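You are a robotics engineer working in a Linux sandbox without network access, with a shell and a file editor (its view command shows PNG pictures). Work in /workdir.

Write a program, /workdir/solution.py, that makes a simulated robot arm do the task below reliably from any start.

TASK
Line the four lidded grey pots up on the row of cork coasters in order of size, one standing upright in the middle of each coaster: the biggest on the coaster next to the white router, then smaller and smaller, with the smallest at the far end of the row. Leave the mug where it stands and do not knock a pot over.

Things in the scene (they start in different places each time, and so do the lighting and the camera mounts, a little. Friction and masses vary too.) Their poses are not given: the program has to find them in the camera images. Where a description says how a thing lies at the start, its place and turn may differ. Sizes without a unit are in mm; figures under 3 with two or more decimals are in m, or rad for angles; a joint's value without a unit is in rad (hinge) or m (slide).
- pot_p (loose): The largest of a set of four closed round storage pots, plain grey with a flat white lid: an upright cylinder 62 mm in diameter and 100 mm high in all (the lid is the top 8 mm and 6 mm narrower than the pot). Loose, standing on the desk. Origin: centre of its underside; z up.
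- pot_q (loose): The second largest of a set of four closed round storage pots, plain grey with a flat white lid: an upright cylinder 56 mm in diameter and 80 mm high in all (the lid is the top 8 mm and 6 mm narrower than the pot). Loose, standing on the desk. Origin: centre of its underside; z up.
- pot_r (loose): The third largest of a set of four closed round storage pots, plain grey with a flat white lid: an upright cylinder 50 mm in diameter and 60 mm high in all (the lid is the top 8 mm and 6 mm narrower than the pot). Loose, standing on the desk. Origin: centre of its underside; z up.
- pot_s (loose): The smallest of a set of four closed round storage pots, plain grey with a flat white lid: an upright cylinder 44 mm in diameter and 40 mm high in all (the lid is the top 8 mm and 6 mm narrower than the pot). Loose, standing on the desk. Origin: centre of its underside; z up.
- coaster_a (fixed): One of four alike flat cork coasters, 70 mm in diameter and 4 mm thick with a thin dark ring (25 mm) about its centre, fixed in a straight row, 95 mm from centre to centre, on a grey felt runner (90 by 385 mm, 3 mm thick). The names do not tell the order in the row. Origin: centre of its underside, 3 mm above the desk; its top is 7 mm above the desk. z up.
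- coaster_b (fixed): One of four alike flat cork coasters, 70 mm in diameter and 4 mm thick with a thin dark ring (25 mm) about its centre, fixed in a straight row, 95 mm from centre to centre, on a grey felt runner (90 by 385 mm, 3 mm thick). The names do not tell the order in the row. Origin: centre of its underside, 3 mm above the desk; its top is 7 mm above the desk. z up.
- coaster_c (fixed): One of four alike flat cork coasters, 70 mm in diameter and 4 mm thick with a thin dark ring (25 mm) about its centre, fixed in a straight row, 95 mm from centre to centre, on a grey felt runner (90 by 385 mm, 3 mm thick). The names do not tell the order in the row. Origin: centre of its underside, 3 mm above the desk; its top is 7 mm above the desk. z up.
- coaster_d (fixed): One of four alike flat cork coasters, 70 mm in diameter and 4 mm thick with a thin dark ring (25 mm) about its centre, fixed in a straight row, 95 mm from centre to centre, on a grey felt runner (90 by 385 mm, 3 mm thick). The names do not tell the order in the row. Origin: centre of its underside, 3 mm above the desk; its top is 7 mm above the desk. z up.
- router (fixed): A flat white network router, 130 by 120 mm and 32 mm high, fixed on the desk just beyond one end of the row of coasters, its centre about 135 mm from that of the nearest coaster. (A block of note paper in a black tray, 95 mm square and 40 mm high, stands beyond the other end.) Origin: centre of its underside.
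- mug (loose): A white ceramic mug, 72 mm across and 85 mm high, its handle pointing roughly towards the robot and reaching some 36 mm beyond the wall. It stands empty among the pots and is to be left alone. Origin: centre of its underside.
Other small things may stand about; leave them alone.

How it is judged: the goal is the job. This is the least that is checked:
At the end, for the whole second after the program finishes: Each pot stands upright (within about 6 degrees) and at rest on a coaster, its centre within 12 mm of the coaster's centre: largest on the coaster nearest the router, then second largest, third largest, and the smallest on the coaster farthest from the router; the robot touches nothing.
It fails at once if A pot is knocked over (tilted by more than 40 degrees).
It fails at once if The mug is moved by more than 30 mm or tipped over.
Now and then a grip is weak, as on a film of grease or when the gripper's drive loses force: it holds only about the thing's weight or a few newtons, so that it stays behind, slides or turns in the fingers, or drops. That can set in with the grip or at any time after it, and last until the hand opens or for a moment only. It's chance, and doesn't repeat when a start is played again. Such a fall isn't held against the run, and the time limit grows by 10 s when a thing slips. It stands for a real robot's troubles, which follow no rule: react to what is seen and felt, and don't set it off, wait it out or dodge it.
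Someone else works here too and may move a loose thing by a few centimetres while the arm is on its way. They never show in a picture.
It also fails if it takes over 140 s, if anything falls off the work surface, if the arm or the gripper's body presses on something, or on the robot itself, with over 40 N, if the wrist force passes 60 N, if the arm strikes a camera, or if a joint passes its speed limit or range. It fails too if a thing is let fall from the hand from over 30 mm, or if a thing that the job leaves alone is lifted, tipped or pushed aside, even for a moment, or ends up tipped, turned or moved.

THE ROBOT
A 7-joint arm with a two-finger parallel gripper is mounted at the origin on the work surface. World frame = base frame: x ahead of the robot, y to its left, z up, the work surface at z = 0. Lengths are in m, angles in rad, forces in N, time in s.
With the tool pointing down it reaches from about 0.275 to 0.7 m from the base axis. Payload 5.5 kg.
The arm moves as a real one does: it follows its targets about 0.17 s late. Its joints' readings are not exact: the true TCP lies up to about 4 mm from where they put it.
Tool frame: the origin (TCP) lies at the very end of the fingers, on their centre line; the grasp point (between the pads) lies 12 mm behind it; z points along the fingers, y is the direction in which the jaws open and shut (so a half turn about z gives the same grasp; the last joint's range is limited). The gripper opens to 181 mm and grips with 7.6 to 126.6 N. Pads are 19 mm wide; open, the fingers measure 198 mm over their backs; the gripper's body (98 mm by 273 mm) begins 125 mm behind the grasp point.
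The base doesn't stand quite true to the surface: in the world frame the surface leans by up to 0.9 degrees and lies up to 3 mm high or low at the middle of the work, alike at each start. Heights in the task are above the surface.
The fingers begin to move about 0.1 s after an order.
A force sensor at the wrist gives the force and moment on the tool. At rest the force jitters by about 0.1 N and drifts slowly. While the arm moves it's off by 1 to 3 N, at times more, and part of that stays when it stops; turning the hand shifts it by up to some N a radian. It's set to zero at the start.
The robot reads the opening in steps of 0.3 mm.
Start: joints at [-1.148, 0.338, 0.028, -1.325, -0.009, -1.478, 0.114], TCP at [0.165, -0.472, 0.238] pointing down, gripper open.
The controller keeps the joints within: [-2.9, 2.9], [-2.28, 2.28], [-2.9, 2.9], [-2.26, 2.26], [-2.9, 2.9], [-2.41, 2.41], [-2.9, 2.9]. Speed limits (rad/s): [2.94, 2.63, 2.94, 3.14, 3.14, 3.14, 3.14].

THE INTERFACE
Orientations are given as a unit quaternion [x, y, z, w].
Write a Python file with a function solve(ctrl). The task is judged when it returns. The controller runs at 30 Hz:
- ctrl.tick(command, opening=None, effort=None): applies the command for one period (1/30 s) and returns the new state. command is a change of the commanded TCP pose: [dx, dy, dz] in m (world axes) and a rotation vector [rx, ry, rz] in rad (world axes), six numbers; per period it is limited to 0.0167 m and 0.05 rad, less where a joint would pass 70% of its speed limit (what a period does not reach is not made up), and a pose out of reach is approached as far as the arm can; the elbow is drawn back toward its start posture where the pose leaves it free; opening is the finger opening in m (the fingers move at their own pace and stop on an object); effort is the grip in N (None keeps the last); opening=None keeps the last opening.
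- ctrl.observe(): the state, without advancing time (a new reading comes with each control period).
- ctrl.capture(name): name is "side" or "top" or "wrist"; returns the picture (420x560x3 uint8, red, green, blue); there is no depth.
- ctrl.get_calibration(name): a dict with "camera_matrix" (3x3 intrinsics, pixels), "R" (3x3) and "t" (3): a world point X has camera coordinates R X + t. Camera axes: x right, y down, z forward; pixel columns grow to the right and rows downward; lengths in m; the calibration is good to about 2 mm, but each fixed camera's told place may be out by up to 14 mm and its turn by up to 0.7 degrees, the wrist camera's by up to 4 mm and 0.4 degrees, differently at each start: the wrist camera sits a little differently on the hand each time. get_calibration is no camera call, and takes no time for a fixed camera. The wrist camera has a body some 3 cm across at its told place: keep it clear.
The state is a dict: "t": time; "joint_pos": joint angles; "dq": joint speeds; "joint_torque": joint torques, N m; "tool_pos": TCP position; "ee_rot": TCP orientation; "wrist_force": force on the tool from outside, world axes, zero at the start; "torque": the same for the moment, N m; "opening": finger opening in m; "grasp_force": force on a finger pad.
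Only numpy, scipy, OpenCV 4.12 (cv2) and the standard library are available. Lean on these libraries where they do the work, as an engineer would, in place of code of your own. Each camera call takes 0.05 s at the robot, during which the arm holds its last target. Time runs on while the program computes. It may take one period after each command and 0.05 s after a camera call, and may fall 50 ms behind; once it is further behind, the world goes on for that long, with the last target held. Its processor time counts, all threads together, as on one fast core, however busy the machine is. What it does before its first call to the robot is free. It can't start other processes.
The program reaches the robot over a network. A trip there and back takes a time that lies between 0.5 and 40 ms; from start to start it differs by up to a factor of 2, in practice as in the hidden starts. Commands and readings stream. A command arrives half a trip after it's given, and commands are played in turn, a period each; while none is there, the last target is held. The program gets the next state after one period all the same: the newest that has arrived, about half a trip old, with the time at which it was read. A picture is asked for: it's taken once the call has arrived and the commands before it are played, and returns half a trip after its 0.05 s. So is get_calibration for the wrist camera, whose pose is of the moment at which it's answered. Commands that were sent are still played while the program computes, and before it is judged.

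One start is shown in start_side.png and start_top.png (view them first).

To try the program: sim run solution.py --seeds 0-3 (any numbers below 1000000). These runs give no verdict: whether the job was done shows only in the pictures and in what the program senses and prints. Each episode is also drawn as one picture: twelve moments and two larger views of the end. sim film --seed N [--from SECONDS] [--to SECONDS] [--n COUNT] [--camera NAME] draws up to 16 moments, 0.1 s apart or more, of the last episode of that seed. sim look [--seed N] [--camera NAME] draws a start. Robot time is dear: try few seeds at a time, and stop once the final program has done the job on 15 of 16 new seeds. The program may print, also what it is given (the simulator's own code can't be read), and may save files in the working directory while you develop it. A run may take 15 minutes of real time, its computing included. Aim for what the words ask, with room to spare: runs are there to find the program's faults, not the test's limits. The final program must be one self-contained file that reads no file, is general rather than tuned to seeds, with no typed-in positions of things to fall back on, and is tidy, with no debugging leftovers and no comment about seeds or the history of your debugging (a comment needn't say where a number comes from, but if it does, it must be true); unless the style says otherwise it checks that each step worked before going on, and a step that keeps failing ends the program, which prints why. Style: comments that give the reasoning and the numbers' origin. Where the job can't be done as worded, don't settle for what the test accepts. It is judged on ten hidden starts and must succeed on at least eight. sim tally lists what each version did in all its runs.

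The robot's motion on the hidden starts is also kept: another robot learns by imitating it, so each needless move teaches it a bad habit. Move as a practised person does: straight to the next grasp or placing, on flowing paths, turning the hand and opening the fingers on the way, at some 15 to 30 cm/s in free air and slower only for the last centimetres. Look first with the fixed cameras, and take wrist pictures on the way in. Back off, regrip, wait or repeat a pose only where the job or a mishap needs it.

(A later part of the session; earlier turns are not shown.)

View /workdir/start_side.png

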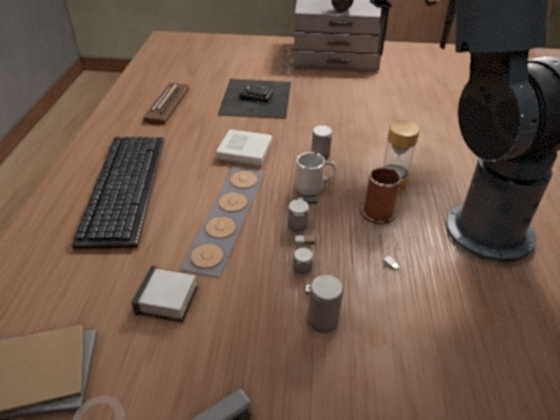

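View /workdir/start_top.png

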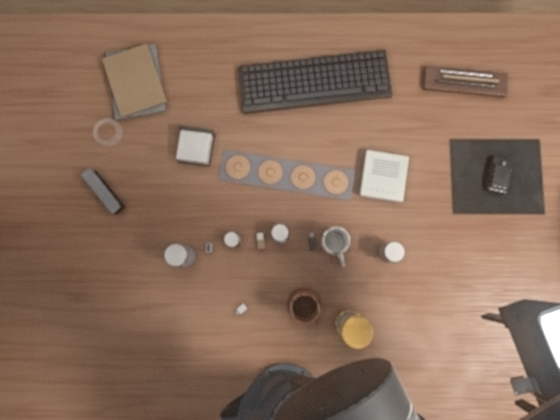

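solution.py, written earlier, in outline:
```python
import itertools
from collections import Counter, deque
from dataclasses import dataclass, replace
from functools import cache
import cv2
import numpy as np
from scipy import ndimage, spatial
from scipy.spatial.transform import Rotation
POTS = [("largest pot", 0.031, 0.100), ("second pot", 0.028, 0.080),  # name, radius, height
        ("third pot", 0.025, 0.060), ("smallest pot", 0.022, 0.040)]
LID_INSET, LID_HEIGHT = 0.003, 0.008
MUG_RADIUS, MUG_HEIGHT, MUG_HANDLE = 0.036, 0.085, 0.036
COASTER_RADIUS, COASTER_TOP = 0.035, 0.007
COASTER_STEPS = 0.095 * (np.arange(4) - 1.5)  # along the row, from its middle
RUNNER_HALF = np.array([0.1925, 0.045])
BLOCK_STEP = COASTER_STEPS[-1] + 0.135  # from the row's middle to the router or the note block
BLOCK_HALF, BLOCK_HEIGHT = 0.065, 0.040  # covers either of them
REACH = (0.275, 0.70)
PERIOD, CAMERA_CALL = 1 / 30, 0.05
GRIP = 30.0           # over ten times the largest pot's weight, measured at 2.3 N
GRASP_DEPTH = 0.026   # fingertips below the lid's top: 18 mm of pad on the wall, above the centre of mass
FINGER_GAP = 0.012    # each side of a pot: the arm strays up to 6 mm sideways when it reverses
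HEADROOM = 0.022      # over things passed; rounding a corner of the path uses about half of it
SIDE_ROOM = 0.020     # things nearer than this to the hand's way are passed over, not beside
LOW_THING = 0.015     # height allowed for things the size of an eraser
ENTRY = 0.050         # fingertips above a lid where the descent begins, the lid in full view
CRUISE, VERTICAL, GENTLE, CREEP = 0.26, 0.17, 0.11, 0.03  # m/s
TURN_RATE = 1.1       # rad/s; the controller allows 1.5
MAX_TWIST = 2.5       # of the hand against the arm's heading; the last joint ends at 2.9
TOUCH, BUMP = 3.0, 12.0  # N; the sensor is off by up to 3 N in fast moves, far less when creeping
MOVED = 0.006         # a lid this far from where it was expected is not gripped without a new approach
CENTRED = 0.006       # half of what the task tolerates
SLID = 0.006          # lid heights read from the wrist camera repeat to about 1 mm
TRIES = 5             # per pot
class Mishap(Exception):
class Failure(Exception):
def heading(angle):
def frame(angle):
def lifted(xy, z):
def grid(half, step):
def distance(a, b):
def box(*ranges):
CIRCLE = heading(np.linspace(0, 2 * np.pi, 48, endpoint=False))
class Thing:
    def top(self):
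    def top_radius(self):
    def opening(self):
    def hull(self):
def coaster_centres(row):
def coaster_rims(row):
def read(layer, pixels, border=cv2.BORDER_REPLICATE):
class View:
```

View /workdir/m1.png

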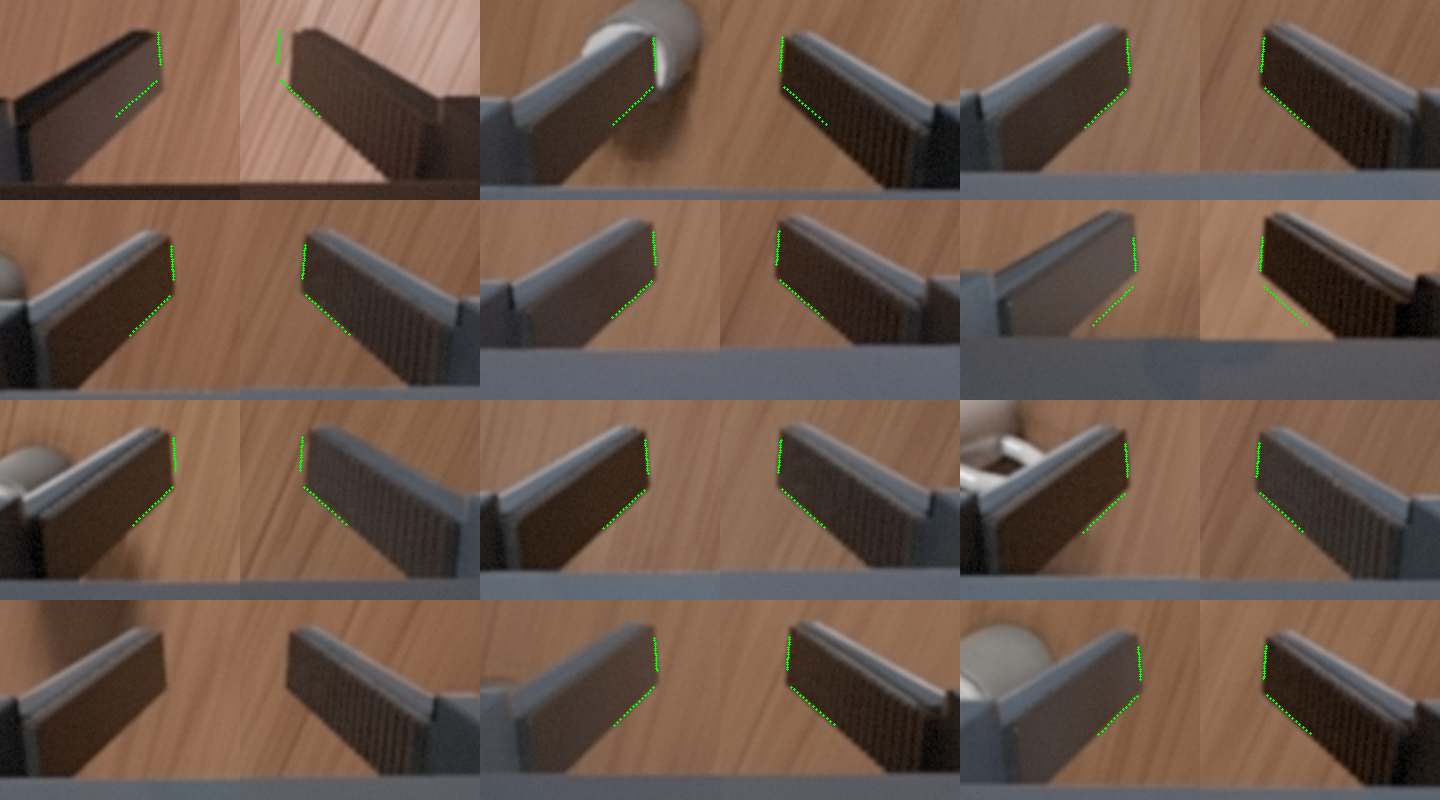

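```bash
cd /workdir; mkdir -p tops; for s in $(seq 100 159); do f=$(sim look --seed $s --camera top | awk '{print $2}'); mv $f tops/$s.png; done; cat > t4.py <<'E'
from solution import *
import pickle,glob
np.set_printoptions(precision=3,suppress=True)
def views():
    for i in range(12):
        D=pickle.load(open(f'data/p_{i}.pkl','rb')); yield i,D['top'][0],D['top'][1]
    for f in sorted(glob.glob('tops/*')): yield f,cv2.imread(f)[...,::-1],D['top'][1]
if __name__=='__main__':
  for name,im,cal in views():
    view=View(im,**cal); nominal=.07
    depth = cv2.distanceTransform((view.warm < 0.55 * np.median(view.warm)).astype(np.uint8), cv2.DIST_L2, 5)
    peaks = (depth == ndimage.maximum_filter(depth, 11)) & (depth > 4)
    labels, count = ndimage.label(ndimage.binary_dilation(peaks, iterations=2)); o=[]
    for v, u in ndimage.center_of_mass(peaks, labels, range(1, count + 1)):
        xy = view.on_plane([u, v], nominal)
        radius = depth[round(v), round(u)] * (view.eye[2] - nominal) / view.K[0, 0]
        if not (0.017 < radius < 0.043 and REACH[0] - 0.05 < np.hypot(*xy) < REACH[1] + 0.05): continue
        H=lambda r:np.interp(r,[.022,.031],[.04,.1])
        xy=view.on_plane([u,v],H(radius)/2)
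        fit,_,on=fit_outline(view,-view.warm,lambda p:cylinder_outline(view,p[:2],p[2],0,H(p[2])-.008),[*xy,radius],[.003]*3,(3,2,2),0.03)
        rings = np.array([0.3, 0.6, 0.87, 1.3])[:, None, None] * fit[2] * CIRCLE
        middle, m2, rim, around = np.median(view.sample(view.blue, lifted(fit[:2] + rings, H(fit[2]))), axis=1)
        o.append((on,fit[2]*1e3,middle-around,rim-middle))
    o.sort(reverse=True)
    print(name,' | '.join('%d %.1f %.2f %.2f'%x for x in sorted(o[:5],key=lambda x:x[1])+o[5:6]))
E
python3 t4.py
```

```text
0 48 22.3 0.93 -0.36 | 41 25.4 0.69 -0.27 | 41 27.4 0.65 -0.15 | 48 31.1 0.88 -0.27 | 44 35.6 0.11 0.21 | 33 16.3 0.08 -0.06
1 48 22.0 0.58 -0.13 | 48 22.1 0.76 -0.33 | 45 28.3 0.96 -0.21 | 48 32.5 0.89 -0.29 | 41 36.9 -0.01 0.42 | 31 17.7 0.06 -0.05
2 48 21.4 0.59 -0.18 | 48 25.7 0.68 -0.29 | 38 26.5 0.59 -0.11 | 43 32.5 0.82 -0.19 | 41 36.6 0.05 0.39 | 31 18.5 0.16 -0.06
3 47 20.0 0.55 -0.14 | 46 25.5 0.67 -0.29 | 46 28.7 0.75 -0.25 | 32 30.7 0.94 -0.12 | 39 35.7 0.00 0.31 | 31 18.0 0.10 -0.05
4 48 20.3 0.60 -0.19 | 43 24.9 0.64 -0.25 | 45 26.3 0.63 -0.11 | 38 29.9 0.58 -0.13 | 46 36.0 -0.02 0.26 | 33 13.4 0.01 -0.03
5 48 21.5 0.86 -0.33 | 48 23.1 0.67 -0.15 | 42 26.5 0.91 -0.17 | 48 31.8 0.72 -0.24 | 43 35.1 -0.08 0.38 | 33 16.4 0.11 -0.07
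6 48 22.1 0.92 -0.29 | 46 22.9 0.65 -0.14 | 37 27.1 0.72 -0.15 | 47 29.0 0.70 -0.09 | 43 37.4 0.09 0.37 | 34 15.7 0.14 -0.04
7 48 19.6 0.59 -0.15 | 42 23.5 0.47 -0.04 | 48 25.8 0.90 -0.30 | 35 27.8 0.64 -0.04 | 43 37.1 0.18 0.36 | 30 17.2 0.12 -0.06
8 48 22.5 0.77 -0.36 | 48 25.6 0.73 -0.33 | 44 28.2 0.74 -0.18 | 45 28.3 0.66 -0.07 | 41 35.9 -0.09 0.37 | 32 17.6 0.14 -0.08
9 34 13.7 0.04 -0.04 | 48 21.7 0.66 -0.28 | 48 25.4 0.88 -0.27 | 48 27.7 0.69 -0.19 | 46 36.8 0.07 0.25 | 33 17.0 0.08 -0.06
10 48 21.0 0.69 -0.20 | 47 22.5 0.53 -0.12 | 48 27.4 0.78 -0.17 | 45 32.0 0.81 -0.24 | 47 36.8 0.23 0.16 | 33 19.2 0.44 -0.08
11 48 22.4 0.92 -0.39 | 44 24.1 0.53 -0.06 | 44 24.7 0.63 -0.19 | 48 32.0 0.75 -0.23 | 44 37.8 0.26 0.31 | 30 19.0 0.15 -0.04
tops/100.png 48 19.7 0.58 -0.14 | 48 25.2 0.97 -0.20 | 46 26.8 0.62 -0.10 | 42 31.9 0.62 -0.19 | 41 36.6 0.11 0.29 | 34 15.8 0.08 -0.04
tops/101.png 47 19.5 0.52 -0.12 | 46 24.8 0.50 -0.06 | 48 24.9 0.60 -0.17 | 37 31.9 0.59 -0.19 | 42 37.7 0.07 0.37 | 34 20.2 0.45 -0.08
tops/102.png 48 21.3 0.73 -0.27 | 44 25.1 0.78 -0.31 | 48 25.6 0.69 -0.11 | 37 29.8 0.66 -0.14 | 45 37.5 0.23 0.26 | 35 14.3 0.05 -0.05
tops/103.png 33 15.6 0.08 -0.05 | 48 21.7 0.68 -0.22 | 48 25.4 0.72 -0.25 | 39 31.9 0.65 -0.19 | 40 36.7 0.29 0.23 | 32 27.3 0.61 -0.14
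tops/104.png 48 20.6 0.67 -0.18 | 43 24.8 0.63 -0.19 | 46 27.5 0.72 -0.13 | 47 29.9 0.66 -0.10 | 45 37.6 0.18 0.20 | 32 18.0 0.12 -0.06
tops/105.png 48 21.8 0.68 -0.27 | 45 23.8 0.82 -0.16 | 45 28.4 0.73 -0.24 | 43 28.9 0.67 -0.06 | 35 30.0 -0.11 0.20 | 34 15.4 -0.02 -0.02
tops/106.png 48 21.8 0.75 -0.28 | 48 24.7 0.66 -0.25 | 48 28.5 0.80 -0.25 | 48 31.6 0.73 -0.27 | 40 36.4 0.43 0.17 | 34 19.7 0.49 -0.10
tops/107.png 48 20.8 0.74 -0.21 | 46 25.1 0.82 -0.23 | 42 28.4 0.85 -0.19 | 41 30.8 0.81 -0.19 | 38 35.6 0.07 0.29 | 32 18.2 0.11 -0.04
tops/108.png 48 22.3 0.76 -0.29 | 48 24.6 0.70 -0.17 | 47 28.8 0.71 -0.22 | 41 32.0 0.77 -0.17 | 39 37.0 -0.05 0.38 | 32 14.6 0.01 -0.02
tops/109.png 48 22.4 0.66 -0.26 | 45 24.4 0.92 -0.16 | 44 25.1 0.55 -0.07 | 48 31.1 0.71 -0.16 | 42 36.7 0.03 0.36 | 35 17.5 0.16 -0.00
tops/110.png 48 21.6 0.71 -0.22 | 45 25.2 0.75 -0.24 | 47 27.8 0.84 -0.18 | 41 29.0 0.72 -0.08 | 38 36.3 -0.15 0.46 | 34 14.3 0.03 -0.06
tops/111.png 48 21.7 1.01 -0.26 | 41 23.2 0.68 -0.13 | 48 28.2 0.75 -0.26 | 48 31.9 0.86 -0.22 | 46 38.5 0.17 0.32 | 34 14.1 0.05 -0.03
tops/112.png 48 22.7 1.03 -0.37 | 37 24.8 0.64 -0.18 | 46 26.9 0.73 -0.12 | 43 32.7 0.77 -0.26 | 45 37.8 0.12 0.39 | 32 17.1 0.08 -0.05
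tops/113.png 48 19.8 0.57 -0.15 | 44 25.3 0.62 -0.27 | 48 28.6 0.69 -0.27 | 42 30.8 0.80 -0.13 | 34 32.4 -0.09 0.27 | 34 14.3 0.03 -0.02
tops/114.png 34 20.4 0.51 -0.08 | 48 21.5 0.89 -0.27 | 48 25.0 0.73 -0.24 | 48 28.5 0.89 -0.23 | 36 37.3 0.13 0.29 | 30 17.5 0.12 -0.08
tops/115.png 48 22.4 0.68 -0.28 | 48 25.2 0.74 -0.20 | 40 28.0 0.68 -0.14 | 41 31.3 0.68 -0.16 | 43 38.2 -0.04 0.46 | 33 17.7 0.23 -0.01
tops/116.png 46 21.8 0.64 -0.26 | 48 21.9 0.43 -0.08 | 41 24.7 0.42 -0.08 | 48 30.7 0.56 -0.13 | 43 37.4 0.14 0.21 | 31 18.6 0.08 -0.03
tops/117.png 42 21.2 0.68 -0.22 | 41 25.2 0.63 -0.22 | 48 28.7 0.69 -0.20 | 40 32.3 0.70 -0.20 | 45 38.0 0.09 0.33 | 34 14.7 0.04 -0.04
tops/118.png 48 22.7 0.88 -0.32 | 37 24.8 0.67 -0.20 | 48 28.8 0.77 -0.27 | 37 30.6 0.70 -0.14 | 40 37.8 0.25 0.36 | 34 18.8 0.41 -0.06
tops/119.png 48 22.2 0.78 -0.28 | 48 24.9 0.74 -0.21 | 39 25.5 0.64 -0.08 | 40 29.3 0.68 -0.08 | 41 38.7 0.16 0.34 | 34 16.2 0.09 -0.08
tops/120.png 34 13.8 -0.01 0.00 | 48 22.6 0.85 -0.32 | 48 25.3 0.71 -0.29 | 48 27.6 0.68 -0.15 | 45 36.0 -0.08 0.39 | 33 25.4 0.46 -0.02
tops/121.png 46 22.5 0.62 -0.12 | 48 23.1 1.06 -0.39 | 47 28.6 0.82 -0.26 | 38 29.2 0.73 -0.07 | 47 37.7 0.24 0.31 | 35 16.8 0.18 -0.06
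tops/122.png 48 20.1 0.60 -0.21 | 48 22.0 0.50 -0.12 | 47 28.0 0.69 -0.23 | 41 29.6 0.59 -0.10 | 44 36.6 0.05 0.31 | 31 16.0 0.07 -0.05
tops/123.png 48 21.7 0.73 -0.27 | 47 23.2 0.52 -0.14 | 45 23.7 0.45 -0.07 | 48 31.1 0.69 -0.18 | 44 37.1 0.23 0.24 | 32 16.0 0.10 -0.06
tops/124.png 48 21.0 0.85 -0.25 | 44 23.9 0.46 -0.04 | 48 25.3 0.78 -0.28 | 43 30.6 0.65 -0.13 | 43 37.7 0.08 0.35 | 34 14.2 0.01 -0.01
tops/125.png 48 20.2 0.57 -0.15 | 48 23.0 0.54 -0.11 | 48 28.5 0.68 -0.24 | 48 31.6 0.70 -0.22 | 45 38.2 0.27 0.28 | 31 18.7 0.08 -0.04
tops/126.png 48 21.3 0.75 -0.24 | 43 24.7 0.74 -0.23 | 47 25.7 0.63 -0.11 | 40 26.7 0.72 -0.04 | 43 36.1 -0.06 0.38 | 31 15.2 0.09 -0.06
tops/127.png 48 22.6 0.69 -0.29 | 40 24.5 0.76 -0.22 | 48 28.3 0.65 -0.21 | 48 31.0 0.70 -0.17 | 41 35.9 0.01 0.21 | 33 16.8 0.19 -0.11
tops/128.png 46 20.1 0.60 -0.17 | 41 23.8 0.66 -0.16 | 46 27.3 0.74 -0.15 | 44 30.2 0.70 -0.13 | 40 37.3 0.13 0.28 | 32 17.0 0.08 -0.05
tops/129.png 45 21.6 0.68 -0.22 | 48 24.8 0.70 -0.21 | 40 27.3 0.69 -0.13 | 40 32.4 0.84 -0.24 | 46 37.9 0.18 0.31 | 33 16.4 0.17 -0.02
tops/130.png 48 20.4 0.62 -0.19 | 48 24.2 0.61 -0.19 | 48 28.3 0.73 -0.25 | 40 30.5 0.57 -0.15 | 45 37.0 0.02 0.37 | 35 14.6 0.07 -0.04
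tops/131.png 48 22.5 0.85 -0.30 | 48 25.3 0.88 -0.28 | 48 28.3 0.94 -0.22 | 48 32.4 0.85 -0.25 | 44 36.6 0.21 0.15 | 31 17.3 0.08 -0.05
tops/132.png 48 21.8 0.73 -0.22 | 48 23.3 0.58 -0.12 | 42 26.1 0.39 -0.03 | 48 28.3 0.63 -0.18 | 44 37.5 0.17 0.20 | 34 13.9 0.03 -0.03
tops/133.png 48 22.5 0.74 -0.36 | 36 23.0 0.58 -0.12 | 43 28.6 0.69 -0.22 | 38 30.4 0.67 -0.14 | 37 37.4 -0.01 0.36 | 34 15.9 0.15 -0.03
tops/134.png 48 22.5 0.68 -0.31 | 46 23.5 0.51 -0.11 | 42 23.7 0.46 -0.04 | 42 30.8 0.62 -0.14 | 48 37.1 0.10 0.22 | 34 14.0 -0.01 0.01
tops/135.png 48 22.7 0.91 -0.36 | 48 23.1 0.65 -0.14 | 40 27.5 0.46 -0.06 | 48 28.2 0.70 -0.19 | 46 37.4 0.09 0.28 | 31 16.8 0.06 -0.07
tops/136.png 48 21.8 0.64 -0.22 | 41 24.0 0.54 -0.14 | 42 27.4 0.72 -0.17 | 43 32.1 0.76 -0.20 | 43 38.2 0.14 0.32 | 33 16.8 0.07 -0.06
tops/137.png 48 18.8 0.43 -0.13 | 46 24.2 0.68 -0.23 | 40 26.9 0.63 -0.14 | 44 30.1 0.56 -0.15 | 44 34.8 -0.00 0.17 | 34 13.9 -0.01 -0.02
tops/138.png 33 16.1 0.22 -0.02 | 48 20.5 0.65 -0.19 | 42 23.7 0.58 -0.07 | 45 25.3 0.76 -0.23 | 45 31.7 0.70 -0.23 | 32 33.6 -0.06 0.23
tops/139.png 48 22.1 0.72 -0.32 | 42 24.7 0.57 -0.20 | 44 25.0 0.60 -0.08 | 32 30.0 0.63 -0.13 | 32 35.4 -0.08 0.36 | 31 17.3 0.14 -0.07
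tops/140.png 48 22.1 0.69 -0.26 | 48 24.8 0.66 -0.19 | 35 26.3 0.62 -0.08 | 48 31.1 0.68 -0.16 | 41 37.3 -0.06 0.37 | 30 18.0 0.08 -0.05
tops/141.png 48 22.4 0.94 -0.27 | 43 22.9 0.63 -0.11 | 48 28.8 0.89 -0.25 | 43 33.4 1.03 -0.23 | 38 37.1 0.01 0.40 | 33 15.0 0.04 -0.05
tops/142.png 48 22.1 0.75 -0.23 | 45 23.2 0.58 -0.11 | 34 26.2 0.54 -0.05 | 43 28.4 0.61 -0.20 | 42 38.0 0.23 0.19 | 32 17.6 0.23 -0.01
tops/143.png 48 22.5 0.73 -0.29 | 39 23.6 0.60 -0.05 | 38 24.4 0.71 -0.19 | 43 28.4 0.63 -0.04 | 43 36.5 0.06 0.32 | 29 17.9 0.06 -0.04
tops/144.png 48 20.4 0.61 -0.17 | 48 25.4 0.69 -0.21 | 46 26.3 0.64 -0.11 | 47 30.5 0.67 -0.12 | 46 36.4 0.26 0.13 | 31 17.4 0.09 -0.05
tops/145.png 48 21.4 0.58 -0.22 | 46 25.1 0.50 -0.05 | 48 25.4 0.73 -0.24 | 48 31.7 0.65 -0.21 | 43 38.8 0.13 0.34 | 32 16.2 0.08 -0.05
tops/146.png 48 22.3 0.68 -0.25 | 39 23.8 0.59 -0.18 | 45 28.3 0.77 -0.20 | 48 31.6 0.61 -0.17 | 40 37.3 -0.03 0.37 | 30 18.0 0.11 -0.05
tops/147.png 48 20.8 0.76 -0.26 | 48 24.5 0.47 -0.07 | 48 24.6 0.90 -0.24 | 48 31.5 0.94 -0.23 | 46 37.1 0.21 0.28 | 31 18.2 0.07 -0.04
tops/148.png 48 21.7 0.66 -0.21 | 43 24.2 0.55 -0.05 | 48 24.8 0.73 -0.19 | 48 32.0 0.85 -0.24 | 46 37.3 0.24 0.18 | 32 18.5 0.43 -0.06
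tops/149.png 48 19.5 0.54 -0.17 | 48 26.0 1.06 -0.29 | 43 27.3 0.75 -0.17 | 48 32.0 0.74 -0.25 | 41 37.0 0.14 0.32 | 34 15.6 -0.06 0.03
tops/150.png 33 14.2 0.06 -0.05 | 47 22.0 0.51 -0.11 | 48 22.4 0.64 -0.30 | 48 28.8 1.08 -0.23 | 41 38.4 0.47 0.29 | 32 30.2 0.60 -0.11
tops/151.png 48 19.2 0.63 -0.17 | 43 24.7 0.65 -0.24 | 48 27.0 0.64 -0.15 | 40 27.4 0.54 -0.06 | 34 35.3 0.06 0.31 | 30 16.5 0.08 -0.04
tops/152.png 48 21.7 0.67 -0.26 | 47 22.0 0.49 -0.09 | 40 26.7 0.52 -0.02 | 48 27.4 0.66 -0.15 | 42 36.7 -0.07 0.31 | 31 17.5 0.10 -0.06
tops/153.png 48 18.5 0.42 -0.13 | 48 24.4 0.66 -0.24 | 48 27.2 0.70 -0.19 | 48 30.6 0.62 -0.15 | 43 37.7 0.31 0.20 | 32 18.7 0.15 -0.05
tops/154.png 48 22.2 0.71 -0.26 | 46 22.6 0.58 -0.11 | 45 28.5 0.80 -0.21 | 47 31.9 0.66 -0.21 | 44 38.0 0.05 0.38 | 32 18.7 0.33 -0.09
tops/155.png 48 22.7 1.01 -0.33 | 40 25.4 0.69 -0.07 | 48 25.8 1.02 -0.30 | 47 31.8 0.97 -0.26 | 42 38.0 0.09 0.49 | 32 16.9 0.09 -0.06
tops/156.png 34 13.6 -0.00 0.01 | 48 22.1 1.07 -0.34 | 48 25.3 0.72 -0.27 | 34 25.9 0.58 -0.03 | 48 28.4 0.78 -0.28 | 33 36.1 -0.02 0.37
tops/157.png 32 15.9 0.05 -0.03 | 48 21.8 0.73 -0.24 | 46 24.3 0.71 -0.18 | 46 27.2 0.72 -0.16 | 38 30.3 0.65 -0.12 | 31 17.0 0.05 -0.04
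tops/158.png 48 22.4 0.70 -0.24 | 48 25.7 0.74 -0.24 | 44 28.8 0.60 -0.21 | 33 30.0 0.50 -0.09 | 40 35.7 -0.02 0.31 | 33 14.3 0.01 0.00
tops/159.png 33 16.1 0.16 -0.01 | 48 20.9 0.69 -0.21 | 43 26.3 0.61 -0.12 | 37 30.7 0.62 -0.15 | 44 36.9 -0.01 0.36 | 31 18.3 0.12 -0.05
```

```bash
cd /workdir; cat > t5.py <<'E'
from t4 import *
A=[]
for name,im,cal in views():
    view=View(im,**cal); nominal=.07
    depth = cv2.distanceTransform((view.warm < 0.6 * np.median(view.warm)).astype(np.uint8), cv2.DIST_L2, 5)
    peaks = (depth == ndimage.maximum_filter(depth, 11)) & (depth > 4)
    labels, count = ndimage.label(ndimage.binary_dilation(peaks, iterations=2)); o=[];m=[]
    lin=np.exp(view.blue)/255
    for v, u in ndimage.center_of_mass(peaks, labels, range(1, count + 1)):
        xy = view.on_plane([u, v], nominal)
        radius = depth[round(v), round(u)] * (view.eye[2] - nominal) / view.K[0, 0]
        if not (0.017 < radius < 0.044 and REACH[0] - 0.05 < np.hypot(*xy) < REACH[1] + 0.05): continue
        away=np.arctan2(*(xy-view.eye[:2])[::-1]); arc=heading(away+np.linspace(-2,2,40))
        fit,_,on=fit_outline(view,lin,lambda p:lifted(p[:2]+p[2]*arc,nominal),[*xy,radius],[.005]*3,(4,3,2),0.02)
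        rings = np.array([0.3, 0.6, 0.9, 1.3])[:, None, None] * fit[2] * CIRCLE
        middle, m2, rim, around = np.median(view.sample(view.blue, lifted(fit[:2] + rings, nominal)), axis=1)
        _,_,on2=fit_outline(view,lin,lambda p:lifted(p[:2]+p[2]*CIRCLE,nominal),fit,[.0002]*3,(2,),0.015)
        (m if radius>.034 and rim>middle+.05 else o).append((on,on2,fit[2]*1e3,middle-around,rim-middle,radius*1e3))
    o.sort(key=lambda x:-x[0]*(x[3]>.25)); P=sorted(o[:4],key=lambda x:x[2]); A.append([x[2] for x in P])
    print(name,' | '.join('%d %d %.1f %.2f'%x[:4] for x in P+o[4:5]),'  MUG',' | '.join('%d %d %.1f %.2f %.2f %.1f'%x for x in m))
A=np.array(A);print(A.mean(0),A.std(0),A.min(0),A.max(0),np.diff(A).min(0))
E
python3 t5.py
```

```text
0 40 48 19.1 0.88 | 40 47 23.0 0.67 | 40 48 26.4 0.65 | 40 48 29.1 0.91 | 34 31 27.0 0.57   MUG 40 44 37.8 0.10 0.37 38.9
1 40 48 19.4 0.72 | 40 48 22.2 0.60 | 40 48 26.9 0.96 | 40 48 30.0 0.88 | 21 22 18.1 0.44   MUG 40 46 38.5 0.01 0.48 38.3
2 40 48 19.2 0.57 | 40 47 22.8 0.65 | 40 48 26.1 0.60 | 40 37 30.8 0.80 | 23 22 16.5 0.27   MUG 40 48 38.3 0.15 0.39 37.2
3 40 48 18.9 0.54 | 40 48 22.5 0.65 | 40 44 26.5 0.64 | 40 45 30.6 0.98 | 27 20 16.0 0.31   MUG 38 46 38.3 0.06 0.35 37.3
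4 40 48 18.8 0.58 | 40 46 22.6 0.63 | 40 48 25.9 0.63 | 40 48 28.8 0.57 | 20 23 17.3 0.30   MUG 38 39 37.4 -0.12 0.60 37.8
5 40 48 18.8 0.84 | 40 48 21.6 0.67 | 40 48 25.9 0.94 | 40 48 29.1 0.69 | 24 20 17.0 0.12   MUG 40 45 37.6 -0.09 0.47 37.0
6 40 48 19.7 0.89 | 40 48 22.6 0.65 | 40 46 26.6 0.71 | 40 48 29.4 0.71 | 20 18 28.8 0.36   MUG 40 35 37.9 -0.00 0.62 38.9
7 40 48 19.3 0.62 | 40 48 23.3 0.89 | 40 48 25.8 0.54 | 40 48 29.7 0.66 | 17 19 19.1 0.14   MUG 40 41 38.2 0.28 0.41 38.4
8 40 48 19.3 0.77 | 40 48 22.5 0.71 | 40 48 26.6 0.73 | 40 48 29.5 0.72 | 26 21 16.6 0.31   MUG 38 47 38.6 -0.02 0.45 39.0
9 40 48 18.6 0.62 | 40 48 22.6 0.88 | 40 48 25.8 0.69 | 40 48 28.8 0.57 | 13 14 18.8 0.08   MUG 38 33 38.0 -0.00 0.57 39.9
10 40 48 19.4 0.69 | 40 48 22.1 0.54 | 40 48 25.6 0.78 | 40 47 29.4 0.79 | 23 20 17.7 0.10   MUG 35 37 38.0 0.22 0.43 38.1
11 40 48 19.4 0.90 | 40 48 22.7 0.62 | 40 48 25.8 0.60 | 40 48 29.9 0.72 | 27 19 15.8 0.28   MUG 40 47 38.2 0.30 0.33 37.8
tops/100.png 40 48 19.2 0.59 | 40 48 23.4 0.95 | 40 48 26.4 0.63 | 40 48 30.1 0.63 | 23 19 15.9 0.26   MUG 40 48 38.5 0.13 0.34 38.3
tops/101.png 40 48 19.4 0.54 | 40 48 23.4 0.59 | 40 48 26.4 0.56 | 40 48 30.4 0.59 | 23 20 16.1 0.25   MUG 40 47 39.3 0.12 0.37 38.3
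tops/102.png 40 48 19.3 0.72 | 40 48 22.8 0.75 | 40 48 25.6 0.70 | 40 48 29.3 0.66 | 23 21 16.5 0.31   MUG 40 48 38.0 0.24 0.28 38.3
tops/103.png 40 48 20.4 0.69 | 40 48 23.4 0.68 | 40 48 26.4 0.63 | 40 48 30.4 0.64 | 22 20 16.1 0.26   MUG 38 48 38.9 0.39 0.33 38.9
tops/104.png 40 48 19.4 0.65 | 40 48 23.2 0.62 | 40 48 26.7 0.75 | 40 48 29.8 0.67 | 20 23 26.5 0.32   MUG 38 35 39.1 0.08 0.54 40.5
tops/105.png 40 48 19.5 0.68 | 40 48 23.4 0.99 | 40 48 26.8 0.72 | 40 48 30.0 0.67 | 0 0 20.0 0.07   MUG 39 48 39.2 -0.18 0.51 38.3
tops/106.png 40 48 19.5 0.73 | 40 48 22.3 0.66 | 40 48 26.1 0.77 | 40 48 29.5 0.72 | 23 20 16.2 0.29   MUG 40 47 38.5 0.59 0.17 38.3
tops/107.png 40 48 19.7 0.73 | 40 47 23.4 0.79 | 40 46 27.1 0.83 | 39 46 30.0 0.79 | 23 20 17.0 0.34   MUG 40 48 38.1 0.13 0.34 38.3
tops/108.png 40 48 19.6 0.75 | 40 48 23.4 0.71 | 40 48 26.4 0.71 | 40 48 30.8 0.77 | 22 19 16.4 0.28   MUG 38 47 39.3 -0.10 0.49 41.0
tops/109.png 40 48 20.0 0.63 | 40 48 23.8 1.01 | 40 48 26.1 0.58 | 40 48 30.2 0.68 | 29 19 34.7 0.66   MUG 40 47 38.9 0.13 0.40 38.9
tops/110.png 40 48 19.6 0.70 | 40 48 23.2 0.74 | 40 48 26.8 0.85 | 40 48 29.7 0.76 | 11 20 16.6 0.08   MUG 37 45 39.1 -0.13 0.55 40.0
tops/111.png 40 48 19.7 1.00 | 40 48 22.3 0.66 | 40 48 25.9 0.75 | 40 38 30.2 0.76 | 20 22 18.4 0.41   MUG 40 47 38.1 0.19 0.32 37.8
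tops/112.png 40 48 20.3 1.00 | 40 48 22.7 0.62 | 40 48 26.6 0.74 | 39 37 31.1 0.77 | 24 20 16.4 0.28   MUG 38 47 38.8 0.27 0.48 38.9
tops/113.png 40 48 19.0 0.58 | 40 48 22.8 0.58 | 40 48 26.2 0.69 | 40 45 30.5 0.80 | 21 22 18.1 0.33   MUG 40 46 38.5 -0.02 0.42 37.8
tops/114.png 40 48 19.8 0.87 | 40 48 22.7 0.73 | 40 48 27.0 0.89 | 40 48 30.1 0.67 | 26 24 32.3 0.73   MUG 40 47 39.5 0.24 0.35 39.4
tops/115.png 40 48 19.9 0.64 | 40 48 23.3 0.72 | 40 48 27.0 0.69 | 40 48 30.1 0.67 | 22 22 17.1 0.27   MUG 40 42 39.4 0.16 0.47 39.4
tops/116.png 40 48 19.2 0.61 | 40 48 22.1 0.46 | 40 45 27.0 0.59 | 40 48 29.9 0.56 | 23 22 26.2 0.31   MUG 40 37 39.3 0.16 0.31 40.0
tops/117.png 40 48 19.4 0.66 | 40 48 23.5 0.64 | 40 48 26.6 0.68 | 40 48 30.1 0.73 | 22 19 17.0 0.28   MUG 38 33 39.0 0.02 0.61 39.4
tops/118.png 40 48 20.2 0.87 | 40 48 22.2 0.65 | 40 48 26.5 0.77 | 40 48 29.6 0.70 | 23 21 16.0 0.26   MUG 40 46 38.8 0.37 0.37 38.3
tops/119.png 40 48 20.1 0.74 | 40 48 23.3 0.73 | 40 48 26.8 0.70 | 40 48 30.2 0.70 | 21 19 17.2 0.26   MUG 39 42 39.1 0.08 0.54 41.0
tops/120.png 40 48 19.8 0.81 | 40 48 22.6 0.68 | 40 48 26.3 0.66 | 40 48 29.1 0.54 | 25 20 16.6 0.31   MUG 38 45 38.4 -0.01 0.39 37.8
tops/121.png 40 48 20.2 1.01 | 40 48 22.6 0.68 | 40 48 26.9 0.81 | 40 48 29.9 0.74 | 29 21 16.0 0.29   MUG 35 34 38.8 0.19 0.61 40.5
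tops/122.png 40 48 18.9 0.58 | 40 48 21.6 0.53 | 40 48 25.7 0.67 | 40 48 29.3 0.58 | 23 21 15.5 0.26   MUG 40 47 38.0 0.08 0.34 38.3
tops/123.png 40 48 19.2 0.71 | 40 48 21.8 0.55 | 40 48 25.3 0.48 | 40 45 29.3 0.68 | 23 23 17.0 0.31   MUG 40 39 38.3 0.36 0.30 39.4
tops/124.png 40 48 19.4 0.84 | 40 48 22.8 0.77 | 40 48 26.2 0.53 | 40 48 30.2 0.66 | 22 20 17.7 0.37   MUG 40 46 38.8 0.13 0.39 39.4
tops/125.png 40 48 19.2 0.58 | 40 48 22.6 0.54 | 40 48 26.5 0.68 | 40 48 29.7 0.70 | 21 20 17.4 0.32   MUG 40 40 38.8 0.32 0.34 39.4
tops/126.png 40 48 19.6 0.75 | 40 48 22.9 0.72 | 40 48 25.7 0.64 | 40 48 29.5 0.80 | 22 21 16.5 0.28   MUG 40 48 38.5 -0.07 0.51 37.8
tops/127.png 40 48 19.6 0.66 | 40 48 23.0 0.74 | 40 48 26.2 0.64 | 40 48 29.9 0.70 | 28 23 22.6 0.26   MUG 40 48 38.0 -0.02 0.39 37.8
tops/128.png 40 48 19.0 0.58 | 40 48 22.3 0.67 | 40 48 26.2 0.73 | 40 48 30.2 0.68 | 0 6 20.5 0.09   MUG 38 36 38.7 0.19 0.46 40.0
tops/129.png 40 48 19.3 0.65 | 40 48 23.0 0.69 | 40 48 26.3 0.69 | 38 40 30.3 0.77 | 21 21 17.0 0.31   MUG 38 33 38.4 0.16 0.51 39.4
tops/130.png 40 48 18.8 0.61 | 40 48 22.3 0.59 | 40 45 26.3 0.72 | 40 48 28.8 0.58 | 20 21 18.0 0.36   MUG 38 37 38.0 0.09 0.43 37.8
tops/131.png 40 48 20.0 0.82 | 40 48 22.8 0.84 | 40 48 27.0 0.98 | 40 48 30.2 0.83 | 27 20 16.5 0.29   MUG 40 48 38.9 0.17 0.41 40.5
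tops/132.png 40 48 19.3 0.76 | 40 48 22.3 0.57 | 40 48 26.2 0.62 | 40 48 29.1 0.42 | 23 21 16.0 0.26   MUG 38 34 38.8 0.16 0.39 40.5
tops/133.png 40 48 19.4 0.70 | 40 48 22.4 0.59 | 40 44 26.8 0.65 | 40 48 29.6 0.65 | 22 21 16.3 0.34   MUG 40 40 38.1 -0.05 0.48 37.8
tops/134.png 40 48 19.8 0.66 | 40 47 22.8 0.51 | 40 48 25.9 0.55 | 40 46 30.2 0.61 | 0 1 19.4 0.03   MUG 36 34 39.0 0.02 0.56 40.5
tops/135.png 40 48 19.6 0.86 | 40 48 22.0 0.71 | 40 48 26.1 0.67 | 40 48 29.1 0.49 | 0 2 18.9 0.08   MUG 37 33 38.5 0.04 0.54 40.5
tops/136.png 40 48 19.5 0.62 | 40 48 22.3 0.53 | 39 47 27.4 0.74 | 39 47 30.2 0.73 | 23 21 17.4 0.28   MUG 40 48 38.9 0.16 0.30 38.3
tops/137.png 40 48 18.6 0.59 | 40 48 21.8 0.66 | 40 48 26.0 0.64 | 40 48 28.8 0.54 | 9 15 16.4 0.11   MUG 37 43 37.1 0.07 0.30 37.2
tops/138.png 40 48 18.9 0.68 | 40 45 23.2 0.74 | 40 48 25.8 0.66 | 40 48 29.7 0.68 | 26 26 23.5 0.34   MUG 40 48 38.5 -0.00 0.41 37.2
tops/139.png 40 48 19.2 0.67 | 40 46 22.9 0.56 | 40 48 25.8 0.66 | 40 48 29.1 0.64 | 22 20 16.2 0.28   MUG 40 46 38.4 -0.02 0.38 37.8
tops/140.png 40 48 19.8 0.66 | 40 48 23.4 0.76 | 40 48 26.9 0.63 | 40 48 30.3 0.68 | 18 19 17.5 0.11   MUG 40 45 38.8 -0.08 0.45 39.4
tops/141.png 40 34 16.0 0.37 | 40 48 20.2 0.96 | 40 48 23.2 0.71 | 40 40 31.5 1.01 | 40 48 27.1 0.93   MUG 40 46 39.1 0.07 0.42 38.3
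tops/142.png 40 48 20.0 0.74 | 40 48 23.7 0.90 | 40 48 26.6 0.60 | 40 48 30.3 0.61 | 24 21 18.8 0.18   MUG 40 45 39.3 0.17 0.46 40.5
tops/143.png 40 48 20.0 0.71 | 40 48 23.5 0.69 | 40 48 26.6 0.68 | 40 48 30.3 0.67 | 22 17 29.2 0.30   MUG 38 47 39.4 0.11 0.38 40.0
tops/144.png 40 48 19.4 0.59 | 40 48 22.9 0.67 | 40 48 26.3 0.64 | 40 48 30.3 0.70 | 14 11 21.1 0.10   MUG 40 48 38.8 0.24 0.34 39.4
tops/145.png 40 48 19.2 0.57 | 40 48 22.9 0.71 | 40 48 26.3 0.52 | 40 48 29.8 0.64 | 38 34 14.9 0.30   MUG 40 45 39.1 0.17 0.34 39.4
tops/146.png 40 48 19.9 0.67 | 40 48 22.3 0.59 | 40 48 26.8 0.77 | 40 47 30.1 0.60 | 20 26 13.8 0.09   MUG 37 45 38.8 -0.05 0.45 37.8
tops/147.png 40 48 19.3 0.80 | 40 48 22.8 0.91 | 40 48 25.2 0.49 | 40 48 29.8 0.95 | 25 22 32.5 0.49   MUG 38 46 38.3 0.24 0.34 38.3
tops/148.png 40 48 20.2 0.66 | 40 48 23.0 0.73 | 40 48 26.3 0.61 | 40 48 30.1 0.82 | 21 21 16.5 0.30   MUG 35 38 38.8 0.17 0.46 39.4
tops/149.png 40 48 18.5 0.55 | 40 48 23.7 1.03 | 40 48 25.8 0.74 | 40 48 30.0 0.75 | 21 29 16.1 0.13   MUG 40 48 38.7 0.17 0.39 38.9
tops/150.png 40 48 19.5 0.63 | 40 48 22.2 0.55 | 40 48 27.4 1.10 | 40 48 29.8 0.60 | 15 18 15.7 0.08   MUG 40 46 39.1 0.53 0.34 39.4
tops/151.png 40 48 19.0 0.63 | 40 48 22.4 0.64 | 40 48 25.5 0.64 | 40 48 28.8 0.56 | 23 24 25.1 0.29   MUG 40 48 38.0 0.21 0.37 37.2
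tops/152.png 40 48 19.6 0.67 | 40 48 22.1 0.56 | 40 48 26.3 0.67 | 40 48 29.3 0.59 | 21 20 17.1 0.31   MUG 40 41 38.4 -0.16 0.65 39.4
tops/153.png 40 48 18.4 0.42 | 40 48 22.0 0.66 | 40 48 25.4 0.67 | 40 48 29.3 0.62 | 24 21 16.5 0.27   MUG 40 48 37.7 0.32 0.22 37.2
tops/154.png 40 48 19.7 0.70 | 40 48 22.7 0.61 | 40 48 26.9 0.79 | 40 48 30.4 0.66 | 14 10 21.5 0.14   MUG 40 39 38.9 0.13 0.43 39.4
tops/155.png 40 48 20.0 0.96 | 40 48 23.7 1.01 | 40 48 26.6 0.78 | 40 48 30.4 0.95 | 24 22 16.3 0.30   MUG 38 48 38.9 0.17 0.49 39.4
tops/156.png 40 48 20.1 1.06 | 40 46 23.0 0.71 | 40 48 26.3 0.76 | 40 48 29.4 0.65 | 22 20 16.3 0.33   MUG 39 47 38.2 -0.04 0.49 38.3
tops/157.png 40 48 19.3 0.70 | 40 48 23.3 0.70 | 40 48 26.1 0.71 | 40 48 30.6 0.66 | 20 18 49.3 0.88   MUG 40 48 38.2 -0.09 0.51 38.3
tops/158.png 40 48 20.1 0.68 | 40 48 23.5 0.74 | 40 48 26.4 0.59 | 40 48 29.6 0.50 | 23 31 15.8 0.12   MUG 38 47 38.9 0.05 0.31 39.4
tops/159.png 40 48 18.9 0.67 | 40 48 22.0 0.55 | 40 48 25.7 0.61 | 40 48 29.5 0.62 | 39 33 16.0 0.31   MUG 40 39 37.7 -0.05 0.58 40.0
[19.403 22.726 26.275 29.846] [0.6   0.615 0.602 0.56 ] [16.    20.178 23.238 28.792] [20.379 23.782 27.419 31.454] [2.045 2.18  2.391]
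```

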